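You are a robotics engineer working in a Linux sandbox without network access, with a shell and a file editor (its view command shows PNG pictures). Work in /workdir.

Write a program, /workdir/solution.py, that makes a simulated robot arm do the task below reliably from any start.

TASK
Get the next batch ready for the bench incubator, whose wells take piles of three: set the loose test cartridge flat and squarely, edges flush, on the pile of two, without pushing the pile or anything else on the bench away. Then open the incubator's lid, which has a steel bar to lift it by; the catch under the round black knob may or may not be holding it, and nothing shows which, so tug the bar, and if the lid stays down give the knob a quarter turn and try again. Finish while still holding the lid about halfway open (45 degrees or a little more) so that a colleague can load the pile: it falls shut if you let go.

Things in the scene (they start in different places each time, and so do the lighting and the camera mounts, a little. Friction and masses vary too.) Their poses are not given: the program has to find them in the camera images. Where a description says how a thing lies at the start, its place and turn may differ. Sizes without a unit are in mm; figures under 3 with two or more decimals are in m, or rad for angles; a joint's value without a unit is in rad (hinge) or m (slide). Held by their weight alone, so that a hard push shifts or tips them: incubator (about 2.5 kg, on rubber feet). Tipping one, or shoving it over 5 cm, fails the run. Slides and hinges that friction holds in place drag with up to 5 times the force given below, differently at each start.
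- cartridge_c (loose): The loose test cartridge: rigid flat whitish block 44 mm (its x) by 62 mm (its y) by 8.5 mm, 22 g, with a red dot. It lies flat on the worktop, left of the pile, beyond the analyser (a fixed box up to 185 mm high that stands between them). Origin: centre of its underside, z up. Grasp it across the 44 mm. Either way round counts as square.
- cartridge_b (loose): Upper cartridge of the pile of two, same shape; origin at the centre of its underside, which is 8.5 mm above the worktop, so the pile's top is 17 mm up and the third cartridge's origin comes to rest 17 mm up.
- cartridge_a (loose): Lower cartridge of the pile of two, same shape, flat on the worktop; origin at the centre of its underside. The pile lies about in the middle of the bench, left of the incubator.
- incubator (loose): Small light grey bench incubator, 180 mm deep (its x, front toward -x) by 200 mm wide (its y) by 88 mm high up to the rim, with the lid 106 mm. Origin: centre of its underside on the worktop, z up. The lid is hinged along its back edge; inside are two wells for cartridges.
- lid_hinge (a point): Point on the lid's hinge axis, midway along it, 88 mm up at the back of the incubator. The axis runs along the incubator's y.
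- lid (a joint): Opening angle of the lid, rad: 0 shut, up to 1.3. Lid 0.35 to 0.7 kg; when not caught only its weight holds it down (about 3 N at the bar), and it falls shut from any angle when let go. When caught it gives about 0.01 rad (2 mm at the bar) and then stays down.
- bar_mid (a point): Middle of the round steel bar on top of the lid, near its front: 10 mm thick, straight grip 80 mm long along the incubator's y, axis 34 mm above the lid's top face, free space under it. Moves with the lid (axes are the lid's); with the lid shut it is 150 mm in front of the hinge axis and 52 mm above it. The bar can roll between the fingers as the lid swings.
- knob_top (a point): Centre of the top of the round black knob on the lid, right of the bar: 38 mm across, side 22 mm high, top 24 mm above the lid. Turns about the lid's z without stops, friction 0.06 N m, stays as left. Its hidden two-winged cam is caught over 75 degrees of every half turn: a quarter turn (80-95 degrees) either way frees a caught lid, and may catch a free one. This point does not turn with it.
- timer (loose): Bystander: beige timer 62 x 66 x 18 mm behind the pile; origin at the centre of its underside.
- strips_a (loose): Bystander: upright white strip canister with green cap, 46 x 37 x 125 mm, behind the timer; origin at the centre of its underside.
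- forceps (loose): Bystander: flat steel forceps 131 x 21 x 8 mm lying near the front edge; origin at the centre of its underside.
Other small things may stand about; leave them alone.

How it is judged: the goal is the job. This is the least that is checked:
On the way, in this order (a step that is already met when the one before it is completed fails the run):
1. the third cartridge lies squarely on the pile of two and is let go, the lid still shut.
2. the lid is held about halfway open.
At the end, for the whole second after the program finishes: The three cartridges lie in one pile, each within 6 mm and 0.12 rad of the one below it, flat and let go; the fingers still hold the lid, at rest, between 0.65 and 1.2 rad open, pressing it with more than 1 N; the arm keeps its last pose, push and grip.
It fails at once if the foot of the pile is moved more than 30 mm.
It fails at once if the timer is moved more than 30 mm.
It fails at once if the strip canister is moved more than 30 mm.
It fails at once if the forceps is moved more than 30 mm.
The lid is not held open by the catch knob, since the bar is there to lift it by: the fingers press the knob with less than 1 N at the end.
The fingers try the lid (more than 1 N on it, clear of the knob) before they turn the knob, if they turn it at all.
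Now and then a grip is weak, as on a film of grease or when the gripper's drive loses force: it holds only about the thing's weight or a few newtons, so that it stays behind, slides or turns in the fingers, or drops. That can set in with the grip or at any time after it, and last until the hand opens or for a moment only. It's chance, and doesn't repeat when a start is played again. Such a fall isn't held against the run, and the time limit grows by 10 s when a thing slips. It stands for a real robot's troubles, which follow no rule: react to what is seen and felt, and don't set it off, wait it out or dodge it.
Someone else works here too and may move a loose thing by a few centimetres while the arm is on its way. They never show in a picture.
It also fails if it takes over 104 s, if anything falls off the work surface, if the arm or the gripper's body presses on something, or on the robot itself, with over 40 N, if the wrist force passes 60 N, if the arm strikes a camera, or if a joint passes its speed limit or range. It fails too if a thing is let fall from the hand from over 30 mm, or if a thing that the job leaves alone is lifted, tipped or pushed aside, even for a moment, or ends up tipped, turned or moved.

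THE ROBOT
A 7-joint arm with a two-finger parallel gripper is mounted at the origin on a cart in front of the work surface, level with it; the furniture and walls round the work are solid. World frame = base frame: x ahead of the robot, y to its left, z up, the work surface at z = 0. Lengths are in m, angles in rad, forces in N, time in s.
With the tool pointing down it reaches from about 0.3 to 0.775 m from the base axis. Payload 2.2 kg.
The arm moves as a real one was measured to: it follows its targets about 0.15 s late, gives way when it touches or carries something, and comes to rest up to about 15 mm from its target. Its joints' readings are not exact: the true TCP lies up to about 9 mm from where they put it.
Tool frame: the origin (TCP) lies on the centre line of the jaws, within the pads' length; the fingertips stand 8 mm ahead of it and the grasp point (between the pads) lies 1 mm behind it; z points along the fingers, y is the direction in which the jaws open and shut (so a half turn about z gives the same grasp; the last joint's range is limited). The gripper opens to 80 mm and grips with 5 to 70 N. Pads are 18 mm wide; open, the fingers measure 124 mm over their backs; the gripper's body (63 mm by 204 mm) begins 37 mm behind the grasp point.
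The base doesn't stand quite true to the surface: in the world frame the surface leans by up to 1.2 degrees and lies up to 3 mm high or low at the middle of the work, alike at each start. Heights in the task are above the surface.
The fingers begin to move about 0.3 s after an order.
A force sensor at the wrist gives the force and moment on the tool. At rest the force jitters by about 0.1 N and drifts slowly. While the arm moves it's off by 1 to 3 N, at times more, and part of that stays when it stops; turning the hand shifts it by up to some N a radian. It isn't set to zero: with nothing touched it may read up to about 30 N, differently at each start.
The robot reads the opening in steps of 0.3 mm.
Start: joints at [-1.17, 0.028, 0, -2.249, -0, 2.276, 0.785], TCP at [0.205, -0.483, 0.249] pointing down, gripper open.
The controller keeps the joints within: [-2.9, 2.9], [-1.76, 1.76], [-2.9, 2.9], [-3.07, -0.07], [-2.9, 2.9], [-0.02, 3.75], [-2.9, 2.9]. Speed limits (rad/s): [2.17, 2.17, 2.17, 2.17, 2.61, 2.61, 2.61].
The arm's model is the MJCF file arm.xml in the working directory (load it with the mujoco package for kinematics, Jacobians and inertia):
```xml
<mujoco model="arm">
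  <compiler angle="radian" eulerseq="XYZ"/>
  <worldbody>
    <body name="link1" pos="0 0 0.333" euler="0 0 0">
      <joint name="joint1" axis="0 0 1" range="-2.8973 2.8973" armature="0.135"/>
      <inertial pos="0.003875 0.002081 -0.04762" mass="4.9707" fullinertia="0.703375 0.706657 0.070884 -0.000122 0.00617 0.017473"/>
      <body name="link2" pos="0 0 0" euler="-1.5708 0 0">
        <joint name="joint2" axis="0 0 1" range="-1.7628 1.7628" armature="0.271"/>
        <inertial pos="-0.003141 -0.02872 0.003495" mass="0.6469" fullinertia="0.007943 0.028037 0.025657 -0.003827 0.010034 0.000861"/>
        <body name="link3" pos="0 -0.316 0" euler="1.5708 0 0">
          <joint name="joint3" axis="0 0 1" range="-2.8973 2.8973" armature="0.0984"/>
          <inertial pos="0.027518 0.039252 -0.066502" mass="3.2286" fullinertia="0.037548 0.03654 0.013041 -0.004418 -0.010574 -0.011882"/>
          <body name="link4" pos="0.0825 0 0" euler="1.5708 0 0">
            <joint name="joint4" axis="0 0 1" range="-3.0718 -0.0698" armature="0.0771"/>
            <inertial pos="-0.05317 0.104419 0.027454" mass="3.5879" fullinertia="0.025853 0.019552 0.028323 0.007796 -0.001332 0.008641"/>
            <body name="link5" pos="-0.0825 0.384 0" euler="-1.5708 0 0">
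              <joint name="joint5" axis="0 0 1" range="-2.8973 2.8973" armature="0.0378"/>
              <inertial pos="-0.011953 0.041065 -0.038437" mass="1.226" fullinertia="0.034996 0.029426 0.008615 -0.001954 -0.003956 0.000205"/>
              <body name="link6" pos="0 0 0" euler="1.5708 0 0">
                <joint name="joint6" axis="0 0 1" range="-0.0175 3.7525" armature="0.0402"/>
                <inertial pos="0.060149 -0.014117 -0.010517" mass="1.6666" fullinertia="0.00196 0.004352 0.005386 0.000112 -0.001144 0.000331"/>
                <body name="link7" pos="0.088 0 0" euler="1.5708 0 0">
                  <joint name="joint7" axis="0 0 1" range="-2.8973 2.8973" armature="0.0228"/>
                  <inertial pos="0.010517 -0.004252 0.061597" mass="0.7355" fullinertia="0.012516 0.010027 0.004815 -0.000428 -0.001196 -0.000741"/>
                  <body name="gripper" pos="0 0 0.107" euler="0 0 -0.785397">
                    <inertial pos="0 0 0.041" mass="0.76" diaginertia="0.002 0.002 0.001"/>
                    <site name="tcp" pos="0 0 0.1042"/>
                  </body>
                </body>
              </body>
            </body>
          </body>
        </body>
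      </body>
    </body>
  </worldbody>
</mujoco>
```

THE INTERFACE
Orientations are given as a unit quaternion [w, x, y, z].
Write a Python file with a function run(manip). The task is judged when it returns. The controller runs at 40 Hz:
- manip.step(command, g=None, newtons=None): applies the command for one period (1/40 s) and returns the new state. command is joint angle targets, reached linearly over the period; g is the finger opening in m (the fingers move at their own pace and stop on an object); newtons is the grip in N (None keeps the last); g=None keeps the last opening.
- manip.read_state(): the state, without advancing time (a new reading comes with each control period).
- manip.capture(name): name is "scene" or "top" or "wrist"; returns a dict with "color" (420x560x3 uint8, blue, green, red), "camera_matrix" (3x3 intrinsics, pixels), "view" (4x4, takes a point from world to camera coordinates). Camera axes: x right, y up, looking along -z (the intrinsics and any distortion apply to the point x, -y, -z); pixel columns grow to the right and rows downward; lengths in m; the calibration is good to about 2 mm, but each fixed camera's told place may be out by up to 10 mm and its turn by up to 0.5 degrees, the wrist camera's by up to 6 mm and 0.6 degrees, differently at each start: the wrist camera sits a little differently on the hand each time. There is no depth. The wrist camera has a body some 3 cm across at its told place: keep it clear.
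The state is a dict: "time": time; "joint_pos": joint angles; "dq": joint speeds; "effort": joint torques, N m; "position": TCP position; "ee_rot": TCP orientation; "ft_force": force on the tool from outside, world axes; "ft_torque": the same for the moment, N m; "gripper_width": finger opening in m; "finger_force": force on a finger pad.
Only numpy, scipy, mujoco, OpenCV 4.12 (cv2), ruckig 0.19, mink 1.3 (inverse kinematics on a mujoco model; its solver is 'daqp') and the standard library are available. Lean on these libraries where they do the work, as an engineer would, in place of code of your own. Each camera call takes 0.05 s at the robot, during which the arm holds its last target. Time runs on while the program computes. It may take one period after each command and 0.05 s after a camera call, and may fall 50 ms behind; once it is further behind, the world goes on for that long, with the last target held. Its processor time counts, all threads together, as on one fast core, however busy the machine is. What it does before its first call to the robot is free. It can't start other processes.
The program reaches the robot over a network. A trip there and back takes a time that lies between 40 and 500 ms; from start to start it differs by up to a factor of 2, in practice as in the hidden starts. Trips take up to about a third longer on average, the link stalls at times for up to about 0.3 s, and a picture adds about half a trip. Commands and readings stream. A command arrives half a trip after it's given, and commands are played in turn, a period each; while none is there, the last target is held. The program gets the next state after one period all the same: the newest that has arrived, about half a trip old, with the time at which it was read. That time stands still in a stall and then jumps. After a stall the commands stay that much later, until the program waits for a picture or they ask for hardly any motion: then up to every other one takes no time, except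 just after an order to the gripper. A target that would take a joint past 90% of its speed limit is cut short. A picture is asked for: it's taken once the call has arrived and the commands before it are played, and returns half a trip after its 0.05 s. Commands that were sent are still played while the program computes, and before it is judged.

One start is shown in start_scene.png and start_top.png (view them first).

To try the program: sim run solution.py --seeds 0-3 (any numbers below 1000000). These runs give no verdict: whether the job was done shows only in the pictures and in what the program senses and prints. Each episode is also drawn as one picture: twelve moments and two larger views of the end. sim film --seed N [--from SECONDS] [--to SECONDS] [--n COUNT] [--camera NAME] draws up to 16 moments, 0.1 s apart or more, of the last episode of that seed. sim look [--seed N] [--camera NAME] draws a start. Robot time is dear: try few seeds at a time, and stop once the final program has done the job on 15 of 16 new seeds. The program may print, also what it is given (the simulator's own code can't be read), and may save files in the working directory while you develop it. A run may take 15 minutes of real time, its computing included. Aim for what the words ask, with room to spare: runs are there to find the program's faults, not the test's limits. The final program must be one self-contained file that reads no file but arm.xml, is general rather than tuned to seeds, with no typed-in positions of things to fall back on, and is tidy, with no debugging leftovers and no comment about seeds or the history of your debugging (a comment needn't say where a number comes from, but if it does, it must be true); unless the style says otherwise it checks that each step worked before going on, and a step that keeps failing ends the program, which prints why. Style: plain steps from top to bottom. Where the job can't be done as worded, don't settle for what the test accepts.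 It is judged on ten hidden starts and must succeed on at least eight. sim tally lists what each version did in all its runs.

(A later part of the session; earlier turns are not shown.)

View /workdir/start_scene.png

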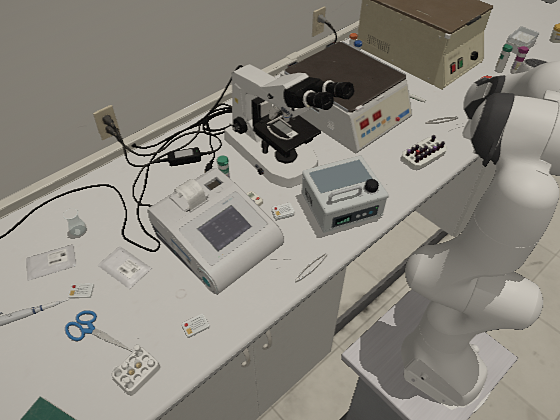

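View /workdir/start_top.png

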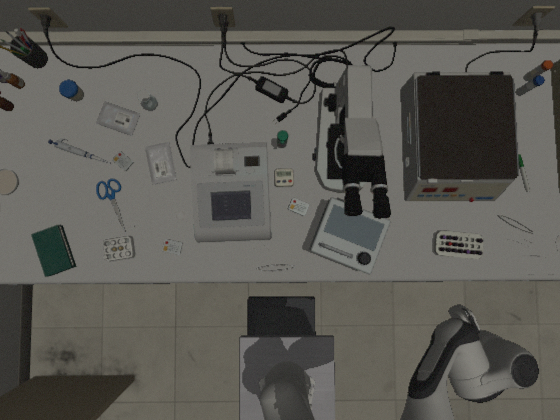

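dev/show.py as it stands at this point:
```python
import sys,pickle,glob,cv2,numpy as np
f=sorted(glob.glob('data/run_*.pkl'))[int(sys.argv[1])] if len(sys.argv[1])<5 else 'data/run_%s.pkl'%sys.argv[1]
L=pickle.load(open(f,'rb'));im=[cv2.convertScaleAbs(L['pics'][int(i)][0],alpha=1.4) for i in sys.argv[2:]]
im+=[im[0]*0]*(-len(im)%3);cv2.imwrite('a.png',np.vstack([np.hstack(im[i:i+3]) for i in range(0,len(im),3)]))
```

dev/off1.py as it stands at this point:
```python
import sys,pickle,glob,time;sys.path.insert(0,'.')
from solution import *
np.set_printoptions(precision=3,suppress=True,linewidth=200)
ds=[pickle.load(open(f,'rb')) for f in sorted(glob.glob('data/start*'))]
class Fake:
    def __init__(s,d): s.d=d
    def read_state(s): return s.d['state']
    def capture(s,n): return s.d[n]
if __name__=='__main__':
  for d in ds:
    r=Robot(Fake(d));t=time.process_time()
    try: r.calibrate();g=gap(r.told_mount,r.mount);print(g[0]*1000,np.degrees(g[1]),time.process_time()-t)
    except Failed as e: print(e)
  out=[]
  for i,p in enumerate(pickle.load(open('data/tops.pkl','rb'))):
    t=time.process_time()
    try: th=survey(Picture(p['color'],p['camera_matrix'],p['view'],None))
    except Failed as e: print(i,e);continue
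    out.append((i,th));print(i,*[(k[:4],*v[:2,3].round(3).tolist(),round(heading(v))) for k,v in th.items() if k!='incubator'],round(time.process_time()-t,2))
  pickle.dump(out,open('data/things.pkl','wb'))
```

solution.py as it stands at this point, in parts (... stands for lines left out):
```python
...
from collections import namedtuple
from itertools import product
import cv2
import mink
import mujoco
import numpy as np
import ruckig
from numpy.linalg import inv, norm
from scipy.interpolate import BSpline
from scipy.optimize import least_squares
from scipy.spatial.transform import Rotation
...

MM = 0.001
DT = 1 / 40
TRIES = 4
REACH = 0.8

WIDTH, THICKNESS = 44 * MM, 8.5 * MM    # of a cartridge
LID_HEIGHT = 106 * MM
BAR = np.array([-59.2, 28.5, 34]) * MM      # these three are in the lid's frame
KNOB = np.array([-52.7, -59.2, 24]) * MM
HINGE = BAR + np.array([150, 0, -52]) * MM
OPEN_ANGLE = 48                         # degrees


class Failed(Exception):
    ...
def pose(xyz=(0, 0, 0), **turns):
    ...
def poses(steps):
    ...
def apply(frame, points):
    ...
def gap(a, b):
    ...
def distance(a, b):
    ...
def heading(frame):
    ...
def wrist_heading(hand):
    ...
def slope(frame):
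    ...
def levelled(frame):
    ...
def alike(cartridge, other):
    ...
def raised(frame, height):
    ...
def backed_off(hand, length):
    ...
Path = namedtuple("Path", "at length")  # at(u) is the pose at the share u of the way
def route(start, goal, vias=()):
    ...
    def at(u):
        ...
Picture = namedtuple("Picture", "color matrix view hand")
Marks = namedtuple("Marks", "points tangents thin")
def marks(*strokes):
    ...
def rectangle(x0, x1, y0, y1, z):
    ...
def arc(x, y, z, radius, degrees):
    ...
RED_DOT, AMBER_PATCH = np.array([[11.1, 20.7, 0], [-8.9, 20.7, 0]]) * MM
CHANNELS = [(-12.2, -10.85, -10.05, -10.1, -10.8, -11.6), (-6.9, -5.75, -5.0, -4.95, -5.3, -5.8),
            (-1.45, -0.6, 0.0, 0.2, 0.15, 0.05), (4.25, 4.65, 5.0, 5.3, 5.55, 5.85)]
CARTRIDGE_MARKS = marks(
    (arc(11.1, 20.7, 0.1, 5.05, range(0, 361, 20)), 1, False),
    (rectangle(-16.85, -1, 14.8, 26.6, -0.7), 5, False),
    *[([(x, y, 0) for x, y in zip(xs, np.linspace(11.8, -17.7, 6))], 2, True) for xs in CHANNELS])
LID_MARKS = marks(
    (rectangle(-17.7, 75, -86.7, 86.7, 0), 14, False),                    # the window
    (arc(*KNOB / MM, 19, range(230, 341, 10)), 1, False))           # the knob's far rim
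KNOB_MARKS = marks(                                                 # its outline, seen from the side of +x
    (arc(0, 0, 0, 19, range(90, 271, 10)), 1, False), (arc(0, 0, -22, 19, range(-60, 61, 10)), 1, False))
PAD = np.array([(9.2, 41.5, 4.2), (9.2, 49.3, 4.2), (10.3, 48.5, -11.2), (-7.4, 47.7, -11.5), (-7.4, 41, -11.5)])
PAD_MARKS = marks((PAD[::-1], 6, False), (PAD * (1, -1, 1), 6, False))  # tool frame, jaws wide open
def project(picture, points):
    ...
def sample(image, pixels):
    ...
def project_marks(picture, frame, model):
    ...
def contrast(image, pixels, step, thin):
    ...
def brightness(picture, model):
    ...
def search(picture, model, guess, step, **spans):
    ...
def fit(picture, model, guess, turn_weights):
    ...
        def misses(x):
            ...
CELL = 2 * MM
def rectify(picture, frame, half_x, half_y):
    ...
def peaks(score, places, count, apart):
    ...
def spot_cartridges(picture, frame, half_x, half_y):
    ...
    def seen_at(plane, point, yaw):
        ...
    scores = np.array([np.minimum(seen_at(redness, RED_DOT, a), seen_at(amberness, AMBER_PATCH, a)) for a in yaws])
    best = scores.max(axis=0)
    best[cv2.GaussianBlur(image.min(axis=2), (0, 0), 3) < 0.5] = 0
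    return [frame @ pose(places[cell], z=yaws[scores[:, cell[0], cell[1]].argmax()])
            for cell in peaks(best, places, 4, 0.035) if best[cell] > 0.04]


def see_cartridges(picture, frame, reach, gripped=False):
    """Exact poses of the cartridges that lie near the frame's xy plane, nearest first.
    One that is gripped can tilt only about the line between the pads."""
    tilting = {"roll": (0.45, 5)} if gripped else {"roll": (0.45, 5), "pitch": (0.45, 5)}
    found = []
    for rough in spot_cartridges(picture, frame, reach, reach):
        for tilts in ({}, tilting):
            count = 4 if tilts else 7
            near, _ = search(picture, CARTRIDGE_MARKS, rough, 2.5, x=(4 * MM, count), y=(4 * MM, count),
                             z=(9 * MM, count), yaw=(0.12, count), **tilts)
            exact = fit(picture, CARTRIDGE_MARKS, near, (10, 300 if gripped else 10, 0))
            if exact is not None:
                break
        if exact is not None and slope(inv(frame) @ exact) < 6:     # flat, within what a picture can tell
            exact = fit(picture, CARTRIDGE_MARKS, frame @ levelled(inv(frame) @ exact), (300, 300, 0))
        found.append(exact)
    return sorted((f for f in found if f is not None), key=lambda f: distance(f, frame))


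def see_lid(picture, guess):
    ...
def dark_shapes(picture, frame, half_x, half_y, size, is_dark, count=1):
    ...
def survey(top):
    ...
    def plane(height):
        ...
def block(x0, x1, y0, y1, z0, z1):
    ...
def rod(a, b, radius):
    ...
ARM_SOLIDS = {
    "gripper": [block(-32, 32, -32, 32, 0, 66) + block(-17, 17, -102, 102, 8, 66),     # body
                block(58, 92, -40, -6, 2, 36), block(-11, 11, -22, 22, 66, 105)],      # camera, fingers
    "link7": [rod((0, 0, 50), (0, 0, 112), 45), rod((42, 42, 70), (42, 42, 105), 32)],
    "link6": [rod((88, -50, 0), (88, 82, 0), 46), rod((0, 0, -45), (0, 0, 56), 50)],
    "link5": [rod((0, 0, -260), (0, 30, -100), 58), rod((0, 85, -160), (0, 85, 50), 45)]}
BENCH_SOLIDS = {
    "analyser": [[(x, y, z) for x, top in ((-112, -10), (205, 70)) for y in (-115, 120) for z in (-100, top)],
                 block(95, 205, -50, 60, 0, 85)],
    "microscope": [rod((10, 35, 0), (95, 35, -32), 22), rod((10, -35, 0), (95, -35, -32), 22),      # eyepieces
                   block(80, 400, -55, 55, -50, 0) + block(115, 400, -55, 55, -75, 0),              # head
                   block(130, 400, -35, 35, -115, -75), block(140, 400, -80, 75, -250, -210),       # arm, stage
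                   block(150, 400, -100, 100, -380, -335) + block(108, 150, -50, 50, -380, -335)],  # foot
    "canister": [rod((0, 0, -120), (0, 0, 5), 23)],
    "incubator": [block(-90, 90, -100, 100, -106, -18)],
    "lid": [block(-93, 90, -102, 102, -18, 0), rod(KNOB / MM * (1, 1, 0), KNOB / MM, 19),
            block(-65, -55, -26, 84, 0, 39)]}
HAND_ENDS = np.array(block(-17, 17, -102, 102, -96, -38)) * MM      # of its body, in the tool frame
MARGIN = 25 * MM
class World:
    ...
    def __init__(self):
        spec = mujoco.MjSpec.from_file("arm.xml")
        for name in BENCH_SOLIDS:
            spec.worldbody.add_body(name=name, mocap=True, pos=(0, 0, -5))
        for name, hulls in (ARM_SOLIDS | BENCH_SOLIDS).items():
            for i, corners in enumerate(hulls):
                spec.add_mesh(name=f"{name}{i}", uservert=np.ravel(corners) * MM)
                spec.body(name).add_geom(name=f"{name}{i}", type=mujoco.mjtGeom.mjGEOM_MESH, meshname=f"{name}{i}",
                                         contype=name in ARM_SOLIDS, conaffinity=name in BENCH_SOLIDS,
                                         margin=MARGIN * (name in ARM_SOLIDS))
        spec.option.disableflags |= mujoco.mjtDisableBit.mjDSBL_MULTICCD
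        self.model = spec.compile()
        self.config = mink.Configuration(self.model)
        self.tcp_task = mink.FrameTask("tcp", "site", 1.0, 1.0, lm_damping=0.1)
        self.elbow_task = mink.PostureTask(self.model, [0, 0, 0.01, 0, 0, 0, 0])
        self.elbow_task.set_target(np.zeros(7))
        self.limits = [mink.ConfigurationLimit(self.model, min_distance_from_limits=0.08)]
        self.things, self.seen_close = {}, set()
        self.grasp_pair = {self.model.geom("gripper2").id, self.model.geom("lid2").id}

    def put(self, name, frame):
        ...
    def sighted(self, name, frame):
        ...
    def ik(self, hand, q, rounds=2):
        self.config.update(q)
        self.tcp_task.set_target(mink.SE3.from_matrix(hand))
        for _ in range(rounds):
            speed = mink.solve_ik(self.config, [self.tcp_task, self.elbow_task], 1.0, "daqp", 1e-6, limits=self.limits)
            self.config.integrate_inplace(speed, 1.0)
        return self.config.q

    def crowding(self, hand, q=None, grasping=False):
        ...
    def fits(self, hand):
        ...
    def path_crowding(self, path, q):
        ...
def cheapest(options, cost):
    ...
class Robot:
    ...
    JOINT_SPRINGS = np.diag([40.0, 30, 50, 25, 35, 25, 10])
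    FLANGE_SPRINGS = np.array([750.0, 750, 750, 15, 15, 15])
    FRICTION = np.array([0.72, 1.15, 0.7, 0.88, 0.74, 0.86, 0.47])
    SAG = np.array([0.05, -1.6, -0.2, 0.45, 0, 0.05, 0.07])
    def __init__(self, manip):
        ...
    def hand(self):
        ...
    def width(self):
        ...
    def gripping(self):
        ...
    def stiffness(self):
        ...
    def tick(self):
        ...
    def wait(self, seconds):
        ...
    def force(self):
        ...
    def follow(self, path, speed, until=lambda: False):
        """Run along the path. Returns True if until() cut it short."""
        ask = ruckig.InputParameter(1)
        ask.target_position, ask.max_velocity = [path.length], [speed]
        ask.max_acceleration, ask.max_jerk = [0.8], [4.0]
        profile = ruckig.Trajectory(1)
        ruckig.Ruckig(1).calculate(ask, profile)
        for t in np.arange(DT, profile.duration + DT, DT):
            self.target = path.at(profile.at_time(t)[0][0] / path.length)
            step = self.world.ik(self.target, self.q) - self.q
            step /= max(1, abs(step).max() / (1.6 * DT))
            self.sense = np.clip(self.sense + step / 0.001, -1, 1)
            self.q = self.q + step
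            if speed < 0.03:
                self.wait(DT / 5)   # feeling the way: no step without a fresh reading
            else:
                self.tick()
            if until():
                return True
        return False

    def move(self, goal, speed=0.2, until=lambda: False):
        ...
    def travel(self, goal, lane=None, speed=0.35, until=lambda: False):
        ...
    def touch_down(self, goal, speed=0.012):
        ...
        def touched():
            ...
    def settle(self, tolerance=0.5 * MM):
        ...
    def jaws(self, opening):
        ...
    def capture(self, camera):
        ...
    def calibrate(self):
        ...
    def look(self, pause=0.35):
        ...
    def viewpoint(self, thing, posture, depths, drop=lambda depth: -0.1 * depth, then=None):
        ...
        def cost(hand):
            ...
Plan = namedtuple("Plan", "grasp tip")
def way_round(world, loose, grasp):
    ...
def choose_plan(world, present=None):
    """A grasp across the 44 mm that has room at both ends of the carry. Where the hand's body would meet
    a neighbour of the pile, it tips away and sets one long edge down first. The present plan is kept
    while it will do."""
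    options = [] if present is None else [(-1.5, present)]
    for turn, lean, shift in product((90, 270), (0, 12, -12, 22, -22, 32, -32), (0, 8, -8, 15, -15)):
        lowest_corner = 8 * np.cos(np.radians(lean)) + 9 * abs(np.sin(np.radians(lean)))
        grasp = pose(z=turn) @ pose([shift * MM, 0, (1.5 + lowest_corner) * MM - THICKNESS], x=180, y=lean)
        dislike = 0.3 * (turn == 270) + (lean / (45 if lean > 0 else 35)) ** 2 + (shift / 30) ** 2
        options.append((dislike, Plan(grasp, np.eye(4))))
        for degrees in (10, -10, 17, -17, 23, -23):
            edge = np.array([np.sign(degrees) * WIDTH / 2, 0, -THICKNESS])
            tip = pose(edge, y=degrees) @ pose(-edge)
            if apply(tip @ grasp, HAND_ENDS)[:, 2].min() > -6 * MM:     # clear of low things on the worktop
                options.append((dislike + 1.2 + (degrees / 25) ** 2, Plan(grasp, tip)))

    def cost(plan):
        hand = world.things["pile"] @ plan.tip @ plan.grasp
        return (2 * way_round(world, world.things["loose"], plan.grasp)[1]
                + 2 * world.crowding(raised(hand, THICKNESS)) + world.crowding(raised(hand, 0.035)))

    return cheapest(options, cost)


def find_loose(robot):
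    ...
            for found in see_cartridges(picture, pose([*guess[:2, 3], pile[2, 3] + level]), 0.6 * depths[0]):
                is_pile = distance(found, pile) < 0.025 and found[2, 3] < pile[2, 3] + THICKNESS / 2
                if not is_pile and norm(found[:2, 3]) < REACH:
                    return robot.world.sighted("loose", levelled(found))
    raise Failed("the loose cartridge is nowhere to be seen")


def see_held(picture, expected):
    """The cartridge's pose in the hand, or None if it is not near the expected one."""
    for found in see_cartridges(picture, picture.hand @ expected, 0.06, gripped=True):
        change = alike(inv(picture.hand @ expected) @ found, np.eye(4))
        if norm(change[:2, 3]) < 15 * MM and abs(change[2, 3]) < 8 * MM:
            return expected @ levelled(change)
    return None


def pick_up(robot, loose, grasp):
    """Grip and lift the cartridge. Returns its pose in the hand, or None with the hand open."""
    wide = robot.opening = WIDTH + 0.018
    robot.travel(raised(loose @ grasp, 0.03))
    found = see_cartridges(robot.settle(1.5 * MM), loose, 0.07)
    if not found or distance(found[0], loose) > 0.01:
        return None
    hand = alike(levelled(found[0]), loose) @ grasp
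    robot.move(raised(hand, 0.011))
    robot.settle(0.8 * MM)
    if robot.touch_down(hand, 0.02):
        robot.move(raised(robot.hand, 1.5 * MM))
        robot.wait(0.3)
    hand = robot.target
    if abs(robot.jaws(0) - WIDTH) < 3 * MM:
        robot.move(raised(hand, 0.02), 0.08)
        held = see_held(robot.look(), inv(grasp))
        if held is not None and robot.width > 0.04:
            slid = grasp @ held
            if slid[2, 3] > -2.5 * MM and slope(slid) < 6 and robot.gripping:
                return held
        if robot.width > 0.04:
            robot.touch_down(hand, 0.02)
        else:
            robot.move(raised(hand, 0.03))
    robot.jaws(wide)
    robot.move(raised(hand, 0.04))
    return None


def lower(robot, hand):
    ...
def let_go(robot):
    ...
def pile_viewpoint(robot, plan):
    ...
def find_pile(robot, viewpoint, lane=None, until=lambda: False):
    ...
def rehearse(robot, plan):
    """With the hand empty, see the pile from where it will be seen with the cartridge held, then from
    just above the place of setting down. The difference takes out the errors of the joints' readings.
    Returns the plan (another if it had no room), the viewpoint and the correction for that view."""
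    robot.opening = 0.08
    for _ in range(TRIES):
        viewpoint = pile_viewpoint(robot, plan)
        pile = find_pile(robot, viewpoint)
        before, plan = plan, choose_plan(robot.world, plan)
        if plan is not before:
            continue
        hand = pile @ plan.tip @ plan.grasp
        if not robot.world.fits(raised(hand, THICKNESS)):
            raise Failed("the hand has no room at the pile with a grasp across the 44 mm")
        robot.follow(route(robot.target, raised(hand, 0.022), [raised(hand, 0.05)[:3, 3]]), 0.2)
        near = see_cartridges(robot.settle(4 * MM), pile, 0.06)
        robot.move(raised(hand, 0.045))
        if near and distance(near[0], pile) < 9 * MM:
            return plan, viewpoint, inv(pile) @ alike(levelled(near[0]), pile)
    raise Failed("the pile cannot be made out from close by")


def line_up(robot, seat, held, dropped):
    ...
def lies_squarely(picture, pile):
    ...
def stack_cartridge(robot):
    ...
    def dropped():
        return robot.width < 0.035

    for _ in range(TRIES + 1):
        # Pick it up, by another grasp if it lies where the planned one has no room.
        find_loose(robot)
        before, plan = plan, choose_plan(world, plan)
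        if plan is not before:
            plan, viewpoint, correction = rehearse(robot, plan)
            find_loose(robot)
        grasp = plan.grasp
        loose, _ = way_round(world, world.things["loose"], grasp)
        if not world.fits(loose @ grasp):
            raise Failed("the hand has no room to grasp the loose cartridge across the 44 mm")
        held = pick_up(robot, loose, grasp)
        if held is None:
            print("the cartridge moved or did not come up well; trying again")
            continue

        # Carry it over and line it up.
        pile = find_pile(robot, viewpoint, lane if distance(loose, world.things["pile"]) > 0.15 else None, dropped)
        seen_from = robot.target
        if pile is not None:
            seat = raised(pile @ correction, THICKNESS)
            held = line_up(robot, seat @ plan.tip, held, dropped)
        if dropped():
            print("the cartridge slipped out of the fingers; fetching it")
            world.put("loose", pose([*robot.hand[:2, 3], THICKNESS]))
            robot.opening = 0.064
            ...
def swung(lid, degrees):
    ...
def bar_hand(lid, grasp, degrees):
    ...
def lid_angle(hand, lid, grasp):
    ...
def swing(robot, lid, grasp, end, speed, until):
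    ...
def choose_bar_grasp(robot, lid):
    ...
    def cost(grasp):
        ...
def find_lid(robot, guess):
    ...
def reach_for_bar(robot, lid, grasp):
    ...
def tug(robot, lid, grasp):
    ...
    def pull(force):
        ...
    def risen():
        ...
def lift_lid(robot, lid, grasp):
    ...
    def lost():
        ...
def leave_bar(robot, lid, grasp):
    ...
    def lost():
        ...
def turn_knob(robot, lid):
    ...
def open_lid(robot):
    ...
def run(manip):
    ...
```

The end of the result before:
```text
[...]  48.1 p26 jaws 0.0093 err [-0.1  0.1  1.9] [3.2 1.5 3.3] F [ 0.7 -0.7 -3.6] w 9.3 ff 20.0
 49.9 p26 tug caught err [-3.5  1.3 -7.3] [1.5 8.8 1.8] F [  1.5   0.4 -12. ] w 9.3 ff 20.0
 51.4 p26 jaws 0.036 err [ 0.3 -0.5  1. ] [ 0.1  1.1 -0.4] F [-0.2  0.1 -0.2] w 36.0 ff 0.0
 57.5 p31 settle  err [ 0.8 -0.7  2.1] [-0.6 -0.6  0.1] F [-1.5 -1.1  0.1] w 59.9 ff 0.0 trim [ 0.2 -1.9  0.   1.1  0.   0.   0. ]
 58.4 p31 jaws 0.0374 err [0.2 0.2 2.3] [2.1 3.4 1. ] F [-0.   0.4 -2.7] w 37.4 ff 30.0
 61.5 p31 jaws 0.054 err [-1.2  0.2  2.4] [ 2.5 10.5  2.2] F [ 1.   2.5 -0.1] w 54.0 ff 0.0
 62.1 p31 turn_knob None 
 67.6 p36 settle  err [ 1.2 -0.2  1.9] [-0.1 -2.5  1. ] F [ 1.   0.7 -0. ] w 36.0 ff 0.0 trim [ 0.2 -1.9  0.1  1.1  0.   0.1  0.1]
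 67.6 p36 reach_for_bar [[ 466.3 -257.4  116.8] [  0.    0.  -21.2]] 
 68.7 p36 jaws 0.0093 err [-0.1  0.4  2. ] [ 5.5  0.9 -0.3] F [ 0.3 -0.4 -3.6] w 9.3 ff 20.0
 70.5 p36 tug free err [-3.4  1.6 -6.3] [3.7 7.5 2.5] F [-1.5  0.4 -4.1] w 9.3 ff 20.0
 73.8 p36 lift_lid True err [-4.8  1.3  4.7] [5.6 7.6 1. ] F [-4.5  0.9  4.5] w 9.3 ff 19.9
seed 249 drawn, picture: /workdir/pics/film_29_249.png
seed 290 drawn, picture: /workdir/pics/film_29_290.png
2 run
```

```bash
cd /workdir && cat dev/trace.py; python3 dev/trace.py 1799222944243 5.9 15.3 6; python3 dev/show.py 1799222944243 2 3 4 5 6 8
```

View /workdir/pics/film_29_249.png

View /workdir/a.png

```text
import sys,pickle,glob,numpy as np
np.set_printoptions(precision=1,suppress=True,linewidth=200)
f=sorted(glob.glob('data/run_*.pkl'))[int(sys.argv[1])] if len(sys.argv[1])<5 else 'data/run_%s.pkl'%sys.argv[1]
S=[s for s in pickle.load(open(f,'rb'))['states'] if float(sys.argv[2])<=s[0]['time']<=float(sys.argv[3])]
for s,p,q,o in S[::int(sys.argv[4])]: print('%.2f'%s['time'],p*1000,(s['position']-p)*1000,s['ft_force']-S[0][0]['ft_force'],'%.1f %.1f'%(s['gripper_width']*1000,s['finger_force']))
6.00 [402.9  66.5  63. ] [ -1.9 -10.2   5.2] [0. 0. 0.] 79.9 0.0
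6.15 [404.3  69.6  63.9] [ -3.5 -13.5   4.3] [-0.4 -0.3 -0.2] 79.9 0.0
6.29 [411.   84.9  67.2] [-10.8 -28.8   0.4] [-0.3 -1.5  0.1] 79.9 0.0
6.45 [420.9 107.4  67.3] [-17.2 -39.8  -0.1] [-0.3  0.4 -1. ] 79.9 0.0
6.60 [426.4 119.7  55.3] [-16.2 -37.   14.9] [-0.1  0.7 -0.2] 79.9 0.0
6.74 [426.6 120.2  50.3] [ -6.7 -15.9  21.3] [ 0.4 -0.   1.5] 79.9 0.0
6.89 [426.6 120.2  50.3] [-1.   6.7 13.7] [0.7 1.1 0.3] 79.9 0.0
7.05 [426.6 120.2  50.3] [-1.1  5.5  0.5] [-1.2  0.7  0.3] 79.9 0.5
7.20 [426.6 120.2  50.3] [-1.   2.6 -2.1] [-2.6  1.8  1. ] 79.9 1.4
7.62 [426.6 120.2  50.9] [-1.   2.6 -2.8] [-2.9  1.6  1. ] 79.9 1.5
7.77 [426.6 120.2  59. ] [ -1.    2.6 -10.9] [-3.   1.7  0.9] 79.9 1.5
7.92 [426.6 120.2  70.1] [ -1.4   1.6 -20.6] [ 0.1  0.4 -1.3] 79.9 0.1
8.05 [426.6 120.2  73.2] [ -0.8  -0.6 -17.2] [-0.6 -0.1 -0.1] 79.9 0.2
8.22 [426.4 121.3  73.6] [ 1.1 -1.2 -3.8] [-0.2  1.   0.4] 79.9 0.0
8.37 [425.  131.   76.4] [ 2.4 -9.8  0.4] [ 0.1 -0.1  0. ] 79.9 0.0
8.50 [421.6 154.8  83.5] [  5.2 -33.5  -6.3] [-0.1  0.3 -0.4] 79.9 0.0
8.67 [416.2 191.4  94.4] [  8.  -64.3 -15.9] [ 0.3 -2.  -0.6] 79.9 0.0
8.82 [410.3 232.3 106.5] [ 10.  -81.  -20.1] [ 1.1 -1.2 -0.3] 79.9 0.0
8.97 [405.2 266.9 116.8] [  8.7 -73.3 -15.9] [-0.5 -1.1  0.5] 79.9 0.0
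9.12 [402.2 288.  123. ] [ -0.4 -50.6 -14. ] [1.8 2.8 3.6] 79.9 0.0
9.27 [401.1 295.3 125.2] [-28.7 -40.6 -40.8] [ 0.7  1.9 -1. ] 79.9 0.0
9.42 [401.  295.8 125.3] [-48.6 -38.2 -63. ] [-2.5  0.3 -2.4] 79.9 0.0
9.57 [401.  295.8 125.3] [-54.7 -38.4 -67.5] [-0.2  0.4 -0.9] 79.9 0.0
9.71 [401.  295.8 125.3] [-55.4 -38.6 -67.1] [-0.1  0.4 -1.1] 79.9 0.0
10.18 [399.8 295.8 123.4] [-54.2 -38.6 -65.2] [ 0.   0.4 -1. ] 79.9 0.0
10.33 [391.7 295.8 110.7] [-46.1 -38.6 -52.5] [-0.   0.5 -1. ] 79.9 0.0
10.48 [375.6 297.3  85.4] [-29.  -39.2 -26.4] [ 0.2  0.4 -0.7] 79.6 0.0
10.63 [372.1 319.3  72.5] [-24.8 -57.3 -12.8] [ 0.5  0.9 -0. ] 67.5 0.0
10.77 [372.1 319.3  49. ] [-29.3 -50.8   5.4] [ 0.5  0.1 -0.5] 62.3 0.0
10.93 [372.1 319.3  41.8] [-36.2 -32.2   1.4] [-1.4  1.9  0.8] 61.9 0.0
11.08 [372.1 319.3  41.5] [-32.6 -22.5 -13.9] [ 0.4 -0.1 -1.2] 61.9 0.0
11.23 [372.1 319.3  41.5] [-27.8 -22.4 -22.7] [-0.5  1.  -0.4] 61.9 0.0
11.38 [372.1 319.3  41.5] [-25.6 -22.  -23. ] [0.5 0.5 1.5] 61.9 1.3
11.79 [372.1 319.3  41.5] [-25.5 -21.9 -23. ] [-0.2  0.1  1.3] 61.9 1.0
11.94 [372.1 319.3  41.5] [-25.5 -21.9 -23. ] [-0.2 -0.   1.1] 61.9 1.0
12.09 [372.1 319.3  41.5] [-25.8 -21.5 -23.3] [-0.2  0.3  6.5] 61.9 3.7
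12.51 [372.1 319.3  41.5] [-25.8 -21.3 -23.3] [-0.2  0.   6.6] 61.9 3.7
12.66 [372.1 319.3  41.5] [-25.8 -21.4 -23.3] [0.2 0.5 6.8] 61.9 3.9
12.81 [372.1 319.3  41.5] [-25.8 -21.5 -23.3] [0.4 1.  7.9] 61.9 4.4
13.23 [372.1 319.3  41.5] [-25.8 -21.6 -23.3] [0.5 1.1 8. ] 61.9 4.4
13.38 [372.1 319.3  41.5] [-25.8 -21.6 -23.3] [0.4 1.1 7.9] 61.9 4.4
13.53 [372.1 319.3  41.5] [-25.8 -21.7 -23.4] [0.9 2.2 8.8] 61.9 4.8
```

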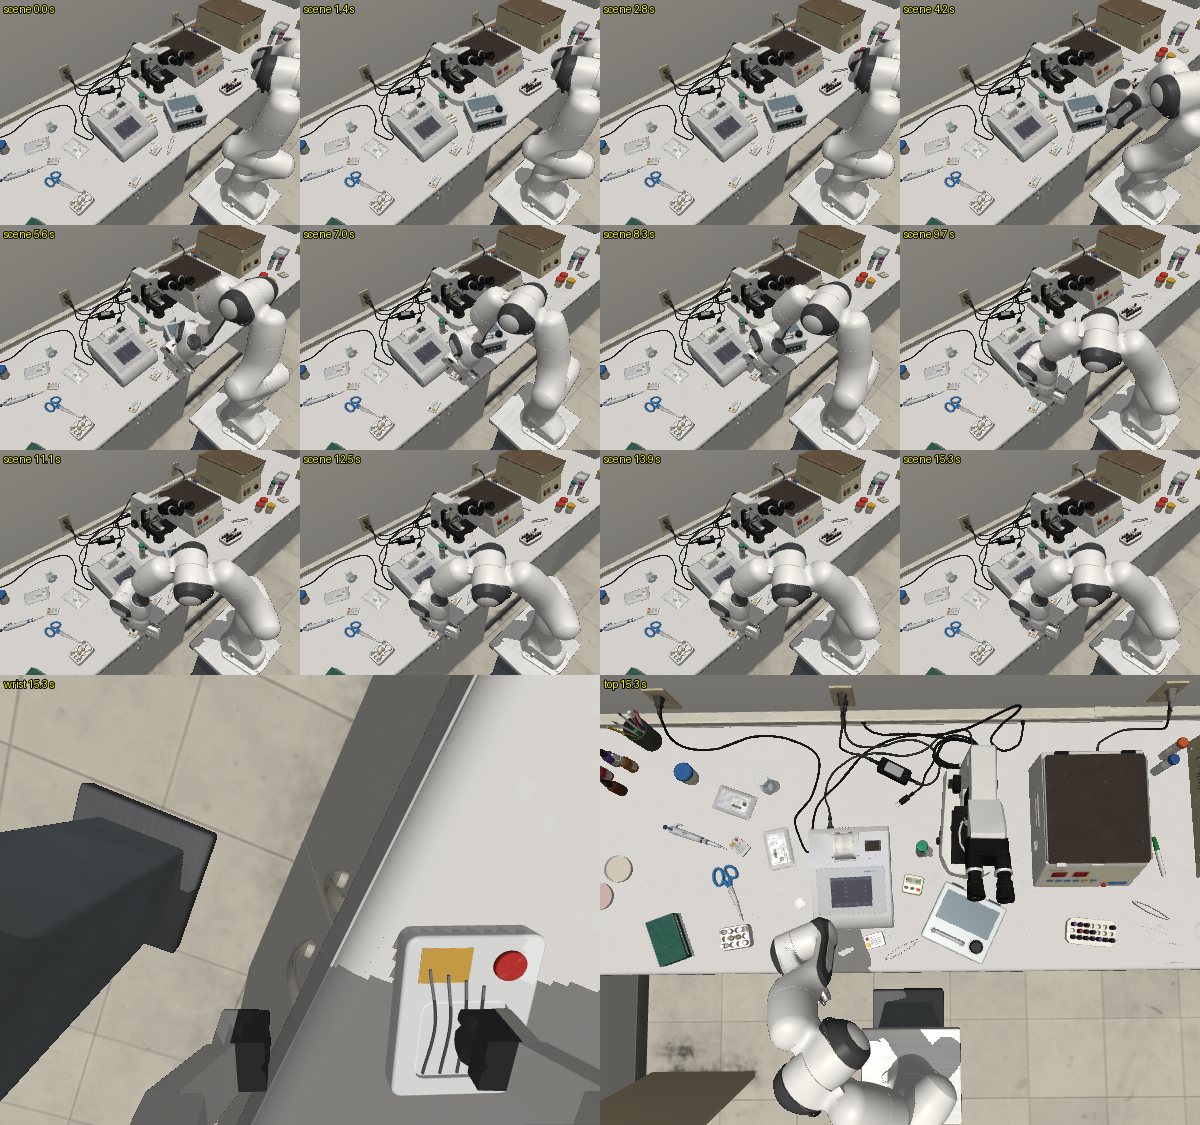

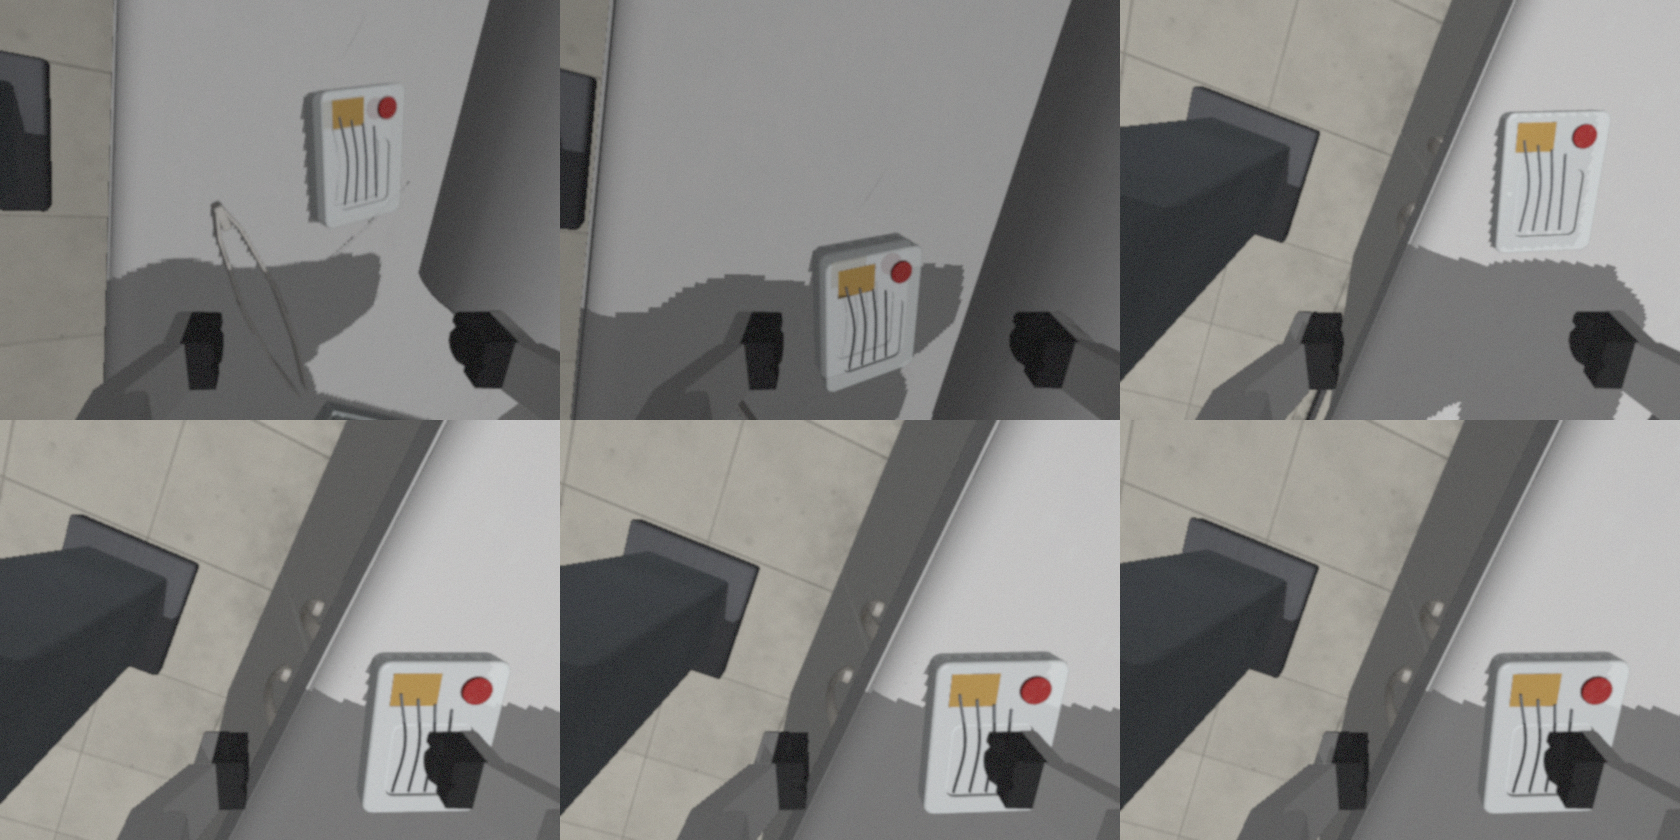

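```bash
cd /workdir && python3 - <<'E'
import pickle,numpy as np
np.set_printoptions(precision=2,suppress=True,linewidth=200)
S=pickle.load(open('data/run_1799222944243.pkl','rb'))['states']
for s,p,q,o in S[::8]:
    if s['time']<12: print('%.2f'%s['time'],p,q,s['joint_pos']-q)
E
```

```text
2.19 [ 0.2  -0.48  0.25] [-1.17  0.03  0.   -2.25 -0.    2.28  0.79] [-0.  0.  0.  0.  0. -0.  0.]
2.41 [ 0.21 -0.48  0.25] [-1.16  0.02  0.   -2.26 -0.    2.28  0.77] [-0.01  0.01  0.    0.01  0.   -0.01  0.02]
2.61 [ 0.21 -0.46  0.24] [-1.13 -0.01  0.   -2.33 -0.03  2.32  0.7 ] [-0.04  0.04  0.    0.08  0.03 -0.04  0.09]
2.81 [ 0.23 -0.42  0.23] [-1.05 -0.08  0.   -2.45 -0.07  2.38  0.58] [-0.1   0.09  0.    0.17  0.06 -0.09  0.17]
3.00 [ 0.25 -0.37  0.21] [-0.97 -0.14  0.   -2.57 -0.12  2.46  0.46] [-0.13  0.12  0.    0.21  0.08 -0.13  0.21]
3.21 [ 0.26 -0.33  0.2 ] [-0.88 -0.19  0.   -2.68 -0.18  2.55  0.36] [-0.13  0.1   0.    0.19  0.09 -0.15  0.2 ]
3.39 [ 0.28 -0.28  0.18] [-0.78 -0.22  0.   -2.78 -0.24  2.65  0.27] [-0.15  0.08  0.    0.18  0.1  -0.16  0.19]
3.50 [ 0.29 -0.24  0.17] [-0.68 -0.24  0.   -2.87 -0.31  2.75  0.21] [-0.2   0.06  0.    0.2   0.15 -0.22  0.2 ]
3.81 [ 0.31 -0.19  0.15] [-0.59 -0.23  0.   -2.93 -0.42  2.86  0.17] [-0.16 -0.    0.    0.12  0.17 -0.2   0.13]
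4.01 [ 0.32 -0.15  0.14] [-0.51 -0.18  0.   -2.96 -0.6   2.98  0.19] [-0.17 -0.06  0.    0.09  0.29 -0.23  0.04]
4.21 [ 0.34 -0.11  0.12] [-0.48 -0.11  0.   -2.94 -0.91  3.07  0.33] [-0.1  -0.12  0.    0.01  0.49 -0.21 -0.12]
4.41 [ 0.36 -0.06  0.11] [-0.46 -0.04  0.   -2.88 -1.23  3.11  0.54] [-0.05 -0.15  0.   -0.09  0.63 -0.14 -0.31]
4.61 [ 0.37 -0.02  0.09] [-0.42  0.02  0.01 -2.8  -1.55  3.13  0.78] [-0.05 -0.16 -0.   -0.15  0.65 -0.08 -0.41]
4.81 [0.39 0.03 0.08] [-0.39  0.09  0.06 -2.71 -1.87  3.15  1.03] [-0.06 -0.16 -0.05 -0.19  0.65 -0.05 -0.48]
5.01 [0.4  0.06 0.07] [-0.44  0.18  0.22 -2.6  -2.19  3.15  1.26] [ 0.02 -0.19 -0.21 -0.22  0.65 -0.02 -0.47]
5.20 [0.4  0.07 0.06] [-0.38  0.27  0.29 -2.5  -2.51  3.15  1.49] [-0.02 -0.21 -0.23 -0.23  0.66 -0.   -0.46]
5.40 [0.4  0.07 0.06] [-0.33  0.3   0.31 -2.46 -2.67  3.15  1.63] [-0.09 -0.16 -0.11 -0.17  0.51 -0.01 -0.36]
5.61 [0.4  0.07 0.06] [-0.33  0.3   0.31 -2.46 -2.67  3.15  1.63] [-0.05 -0.06 -0.01 -0.07  0.18 -0.01 -0.12]
6.12 [0.4  0.07 0.06] [-0.27  0.33  0.31 -2.42 -2.82  3.16  1.76] [-0.05 -0.03 -0.   -0.03  0.14 -0.   -0.11]
6.32 [0.41 0.09 0.07] [-0.09  0.33  0.2  -2.38 -2.82  3.18  1.84] [-0.22 -0.02  0.12 -0.07  0.07 -0.03 -0.14]
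6.51 [0.42 0.12 0.06] [ 0.12  0.37  0.07 -2.32 -2.82  3.2   1.93] [-0.35 -0.05  0.22 -0.1   0.01 -0.04 -0.14]
6.72 [0.43 0.12 0.05] [ 0.12  0.41  0.07 -2.3  -2.82  3.18  1.93] [-0.13 -0.08  0.08 -0.06  0.01  0.01 -0.06]
6.92 [0.43 0.12 0.05] [ 0.12  0.41  0.07 -2.3  -2.82  3.17  1.93] [ 0.   -0.03  0.02 -0.01 -0.    0.    0.01]
7.12 [0.43 0.12 0.05] [ 0.12  0.41  0.07 -2.3  -2.82  3.17  1.93] [-0.01  0.    0.01 -0.   -0.01 -0.01  0.01]
7.59 [0.43 0.12 0.05] [ 0.12  0.41  0.07 -2.3  -2.82  3.18  1.93] [-0.01  0.01  0.01 -0.   -0.01 -0.01  0.01]
7.78 [0.43 0.12 0.06] [ 0.14  0.38  0.05 -2.31 -2.82  3.2   1.94] [-0.03  0.03  0.03  0.   -0.01 -0.03  0.  ]
7.98 [0.43 0.12 0.07] [ 0.17  0.35  0.03 -2.31 -2.82  3.23  1.94] [-0.04  0.05  0.05  0.01 -0.01 -0.04 -0.01]
8.18 [0.43 0.12 0.07] [ 0.17  0.35  0.02 -2.31 -2.82  3.23  1.95] [-0.03  0.02  0.02  0.01 -0.01 -0.01 -0.  ]
8.39 [0.42 0.13 0.08] [ 0.31  0.36 -0.08 -2.28 -2.82  3.28  1.99] [-0.14 -0.02  0.11 -0.03 -0.01 -0.05 -0.04]
8.58 [0.42 0.17 0.09] [ 0.6   0.41 -0.27 -2.18 -2.82  3.44  2.1 ] [-0.4  -0.06  0.28 -0.13 -0.01 -0.2  -0.15]
8.78 [0.41 0.23 0.1 ] [ 0.81  0.5  -0.39 -2.   -2.82  3.67  2.22] [-0.42 -0.14  0.26 -0.25 -0.01 -0.33 -0.19]
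8.99 [0.4  0.27 0.12] [ 0.84  0.55 -0.33 -2.03 -2.82  3.67  2.28] [-0.16 -0.14  0.03 -0.1  -0.01 -0.15 -0.11]
9.19 [0.4  0.29 0.12] [ 0.85  0.57 -0.3  -2.04 -2.82  3.67  2.3 ] [-0.02 -0.08 -0.04 -0.   -0.01 -0.03 -0.03]
9.39 [0.4  0.3  0.13] [ 0.86  0.57 -0.3  -2.04 -2.82  3.67  2.3 ] [ 0.01 -0.01 -0.01 -0.   -0.01 -0.02  0.01]
9.59 [0.4  0.3  0.13] [ 0.86  0.57 -0.3  -2.04 -2.82  3.67  2.3 ] [ 0.01  0.01 -0.   -0.   -0.01 -0.01  0.01]
10.09 [0.4  0.3  0.13] [ 0.86  0.57 -0.3  -2.04 -2.82  3.67  2.3 ] [ 0.01  0.01 -0.   -0.   -0.01 -0.01  0.01]
10.31 [0.39 0.3  0.11] [ 0.86  0.58 -0.3  -2.03 -2.82  3.67  2.31] [ 0.01 -0.01 -0.01 -0.01 -0.01 -0.01  0.  ]
10.50 [0.37 0.3  0.08] [ 0.88  0.63 -0.28 -2.   -2.82  3.67  2.33] [-0.01 -0.05 -0.02 -0.04 -0.01 -0.01 -0.02]
10.69 [0.37 0.32 0.06] [ 0.89  0.69 -0.26 -1.93 -2.82  3.67  2.36] [-0.02 -0.11 -0.04 -0.09 -0.01 -0.   -0.04]
10.91 [0.37 0.32 0.04] [ 0.88  0.73 -0.24 -1.9  -2.82  3.67  2.36] [ 0.01 -0.1  -0.01 -0.09 -0.01 -0.   -0.01]
11.11 [0.37 0.32 0.04] [ 0.88  0.73 -0.24 -1.9  -2.82  3.67  2.36] [ 0.01 -0.03  0.   -0.03 -0.01 -0.   -0.  ]
11.30 [0.37 0.32 0.04] [ 0.88  0.73 -0.24 -1.9  -2.82  3.67  2.36] [ 0.   -0.    0.    0.01 -0.01  0.   -0.  ]
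11.77 [0.37 0.32 0.04] [ 0.88  0.73 -0.24 -1.9  -2.82  3.67  2.36] [ 0.   -0.    0.    0.01 -0.01  0.   -0.  ]
11.97 [0.37 0.32 0.04] [ 0.88  0.73 -0.24 -1.9  -2.82  3.67  2.36] [ 0.   -0.    0.    0.01 -0.01  0.   -0.  ]
```

```bash
cd /workdir && python3 - <<'E'
s=open('solution.py').read()
def rep(a,b,n=1):
    global s
    assert s.count(a)==n,(a,s.count(a));s=s.replace(a,b)
rep('''def see_cartridges(picture, frame, reach, gripped=False):
    """Exact poses of the cartridges that lie near the frame's xy plane, nearest first.
    One that is gripped can tilt only about the line between the pads."""
    tilting = {"roll": (0.45, 5)} if gripped else {"roll": (0.45, 5), "pitch": (0.45, 5)}
''','''def see_cartridges(picture, frame, reach):
    """Exact poses of the cartridges that lie near the frame's xy plane, nearest first."""
''')
rep('for tilts in ({}, tilting):','''for tilts in ({}, {"roll": (0.45, 5), "pitch": (0.45, 5)}):''')
rep('near, (10, 300 if gripped else 10, 0))','near, (10, 10, 0))')
a=s.index('def see_held');b=s.index('def pick_up')
s=s[:a]+'''def see_held(picture, expected):
    """The cartridge's pose in the hand, or None if it is not near the expected one.
    Between the pads it can only slide, and tilt about the line that joins them."""
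    frame = picture.hand @ expected
    near, _ = max((search(picture, CARTRIDGE_MARKS, frame @ pose(z=turn), 2, y=(12 * MM, 17), z=(6 * MM, 9),
                          roll=(0.48, 13)) for turn in (0, 180)), key=lambda result: result[1])
    exact = fit(picture, CARTRIDGE_MARKS, near, (10, 3000, 3000))
    if exact is not None and slope(inv(frame) @ exact) < 6:
        exact = fit(picture, CARTRIDGE_MARKS, frame @ levelled(inv(frame) @ exact), (3000, 3000, 3000))
    return None if exact is None else inv(picture.hand) @ alike(exact, frame)


'''+s[b:]
rep('''        self.elbow_task = mink.PostureTask(self.model, [0, 0, 0.01, 0, 0, 0, 0])
        self.elbow_task.set_target(np.zeros(7))''','''        self.posture_task = mink.PostureTask(self.model, [0, 0, 0.01, 0, 0.005, 0, 0])  # elbow up, wrist unwound
        self.posture_task.set_target(np.zeros(7))''')
rep('''speed = mink.solve_ik(self.config, [self.tcp_task, self.elbow_task], 1.0, "daqp", 1e-6, limits=self.limits)''','''speed = mink.solve_ik(self.config, [self.tcp_task, self.posture_task], 1, "daqp", 1e-6, limits=self.limits)''')
rep('''        for t in np.arange(DT, profile.duration + DT, DT):
            self.target = path.at(profile.at_time(t)[0][0] / path.length)
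            step = self.world.ik(self.target, self.q) - self.q
            step /= max(1, abs(step).max() / (1.6 * DT))
''','''        t = 0
        while t < profile.duration:
            self.target = path.at(profile.at_time(t + DT)[0][0] / path.length)
            step = self.world.ik(self.target, self.q) - self.q
            share = 1 / np.clip(abs(step).max() / (1.6 * DT), 1, None)      # slow down for the fastest joint
            step, t = share * step, t + max(share, 0.1) * DT
''')
rep('''    robot.opening = 0.08
    for _ in range(TRIES):
        viewpoint''','''    robot.opening = OPENING
    for _ in range(TRIES):
        viewpoint''')
rep("    wide = robot.opening = WIDTH + 0.018\n","    robot.opening = OPENING\n")
rep("robot.jaws(wide)","robot.jaws(OPENING)")
rep("robot.opening = 0.064","robot.opening = OPENING")
rep("LID_HEIGHT =","OPENING = WIDTH + 18 * MM               # of the jaws round one\nLID_HEIGHT =")
rep(".min() > -6 * MM:     #",".min() > -1 * MM:     #")
open('solution.py','w').write(s)
E
cat > dev/off4.py <<'E'
import sys,re;sys.path.insert(0,'dev')
from off1 import *
np.set_printoptions(precision=1)
f=lambda v:'None' if v is None else '%s %s'%(v[:3,3]*1000,Rotation.from_matrix(v[:3,:3]).as_euler('xyz',degrees=True))
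for n in sorted(glob.glob('data/run_*.pkl')):
    L=pickle.load(open(n,'rb'));ex=None
    for e in L['events']:
        if 'see_held [' not in e: continue
        v=[float(x) for x in re.findall(r'-?\d+\.\d*',e.split('see_held')[1])];i=int(e.split()[1][1:])
        old=pose(np.array(v[:3])*MM);old[:3,:3]=Rotation.from_euler('xyz',v[3:],degrees=True).as_matrix()
        if ex is None:
            ex=old.copy();ex[:3,:3]=Rotation.from_euler('xyz',[v[3],0,round(v[5]/90)*90],degrees=True).as_matrix();ex[1,3]=0
        t=time.process_time();new=see_held(Picture(*L['pics'][i]),ex);print(n[-8:-4],i,f(old),'|',f(new),round(time.process_time()-t,3))
        if new is not None: ex=new
E
python3 dev/off4.py
```

```text
1955 7 [8.3 0.4 4.8] [168.    0.   90.1] | [ 9.7 -0.   2.1] [168.   0.  90.] 0.072
1955 9 [8.2 0.5 5.1] [168.    0.   89.9] | [9.6 0.  2.2] [168.   0.  90.] 0.067
1955 12 [8.3 0.5 4.9] [168.   0.  90.] | [9.7 0.  2.1] [168.   0.  90.] 0.067
2945 9 [0.  0.1 1.2] [180.    0.   89.7] | [0.1 0.1 1. ] [180.   0.  90.] 0.062
2945 11 [-0.   0.2  1.2] [180.    0.   89.7] | [0.  0.1 1.1] [180.   0.  90.] 0.06
2945 14 [-0.   0.2  1.2] [180.    0.   89.7] | [0.1 0.1 1. ] [180.   0.  90.] 0.06
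4329 8 [ 1.2 -0.2  3.4] [168.    0.   89.9] | [ 1.2 -0.2  3.3] [168.   0.  90.] 0.062
4329 10 [ 1.2 -0.1  3.3] [168.    0.   89.9] | [ 1.2 -0.1  3.3] [168.   0.  90.] 0.058
4329 13 [ 1.2 -0.1  3.3] [168.    0.   89.9] | [ 1.2 -0.2  3.2] [168.   0.  90.] 0.058
3124 12 [12.3  0.4  9.7] [158.   -0.2  89.5] | [12.2  0.4  9.8] [158.  -0.  90.] 0.061
3124 14 [12.2  0.2  9.6] [158.   -0.2  89.4] | [12.2  0.2  9.6] [158.  -0.  90.] 0.061
3124 17 [12.2  0.2  9.6] [158.   -0.2  89.4] | [12.2  0.2  9.7] [158.  -0.  90.] 0.058
4261 12 [-8.5 -0.1  1.4] [180.    0.  179.4] | [-8.1 -0.3  1. ] [180.   0. 180.] 0.06
2084 10 [-8.1 -0.1  1.5] [158.   -0.1  89.8] | [-8.1 -0.1  1.5] [158.  -0.  90.] 0.068
2084 12 [-8.1 -0.1  1.6] [158.    0.   89.9] | [-8.1 -0.1  1.6] [158.  -0.  90.] 0.066
2084 13 [-8.1 -0.1  1.6] [158.   -0.1  89.9] | [-8.1 -0.1  1.6] [158.  -0.  90.] 0.066
3083 14 [16.8 -0.3  0.6] [180.    0.   89.2] | [16.7 -0.3  0.6] [180.  -0.  90.] 0.068
3083 16 [16.8 -0.1  0.7] [180.    0.   89.2] | [16.7 -0.2  0.7] [180.  -0.  90.] 0.065
3083 19 [16.8 -0.1  0.6] [180.    0.   89.2] | [16.8 -0.2  0.6] [180.  -0.  90.] 0.065
7768 12 [-15.    0.1   1.7] [180.    0.   89.2] | [-14.7  -0.    1.3] [180.  -0.  90.] 0.066
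7768 14 [-15.    0.2   1.8] [180.    0.   89.2] | [-14.7   0.    1.2] [180.  -0.  90.] 0.061
7768 17 [-14.9   0.2   1.7] [180.    0.   89.2] | [-14.6  -0.    1.2] [180.   0.  90.] 0.062
7768 27 [-15.2  -0.1   0.6] [180.    0.   90.2] | [-15.3  -0.1   0.6] [180.   0.  90.] 0.06
7768 29 [-15.2  -0.1   0.6] [180.    0.   90.2] | [-15.3  -0.1   0.7] [180.   0.  90.] 0.058
7768 33 [-15.2  -0.2   0.5] [180.    0.   90.2] | [-15.3  -0.1   0.6] [180.   0.  90.] 0.056
9668 12 [-7.8 -0.1  1.4] [168.   0.  90.] | [-7.8 -0.1  1.4] [168.   0.  90.] 0.058
9668 14 [-9.1  0.3  3. ] [171.5   7.5  87.7] | [-7.7 -0.2  1.3] [168.   0.  90.] 0.056
9668 18 [-8.5  0.4  3.5] [171.4   7.4  87.3] | [-7.7 -0.1  1.3] [168.   0.  90.] 0.055
9668 21 [-8.5  0.4  3.5] [171.4   7.4  87.3] | [-7.7 -0.2  1.3] [168.   0.  90.] 0.055
2349 11 [10.7  0.  12.9] [148.    0.1  90.1] | [10.7  0.1 12.8] [148.   0.  90.] 0.061
2349 13 [10.7  0.1 13. ] [148.    0.1  90.1] | [10.7  0.1 13. ] [148.   0.  90.] 0.054
2349 17 [10.7  0.1 13. ] [148.    0.1  90.1] | [10.7  0.1 12.9] [148.   0.  90.] 0.051
8747 14 [-14.7  -0.2   0.4] [-180.     0.   -89.6] | [-14.8  -0.1   0.6] [180.  -0. -90.] 0.063
8747 16 [-15.2  -0.1   1.8] [180.    0.  -88.4] | [-16.    0.4   2.6] [180.  -0. -90.] 0.064
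8747 19 [-15.1  -0.2   1.7] [180.    0.  -88.4] | [-16.    0.4   2.7] [180.  -0. -90.] 0.061
```

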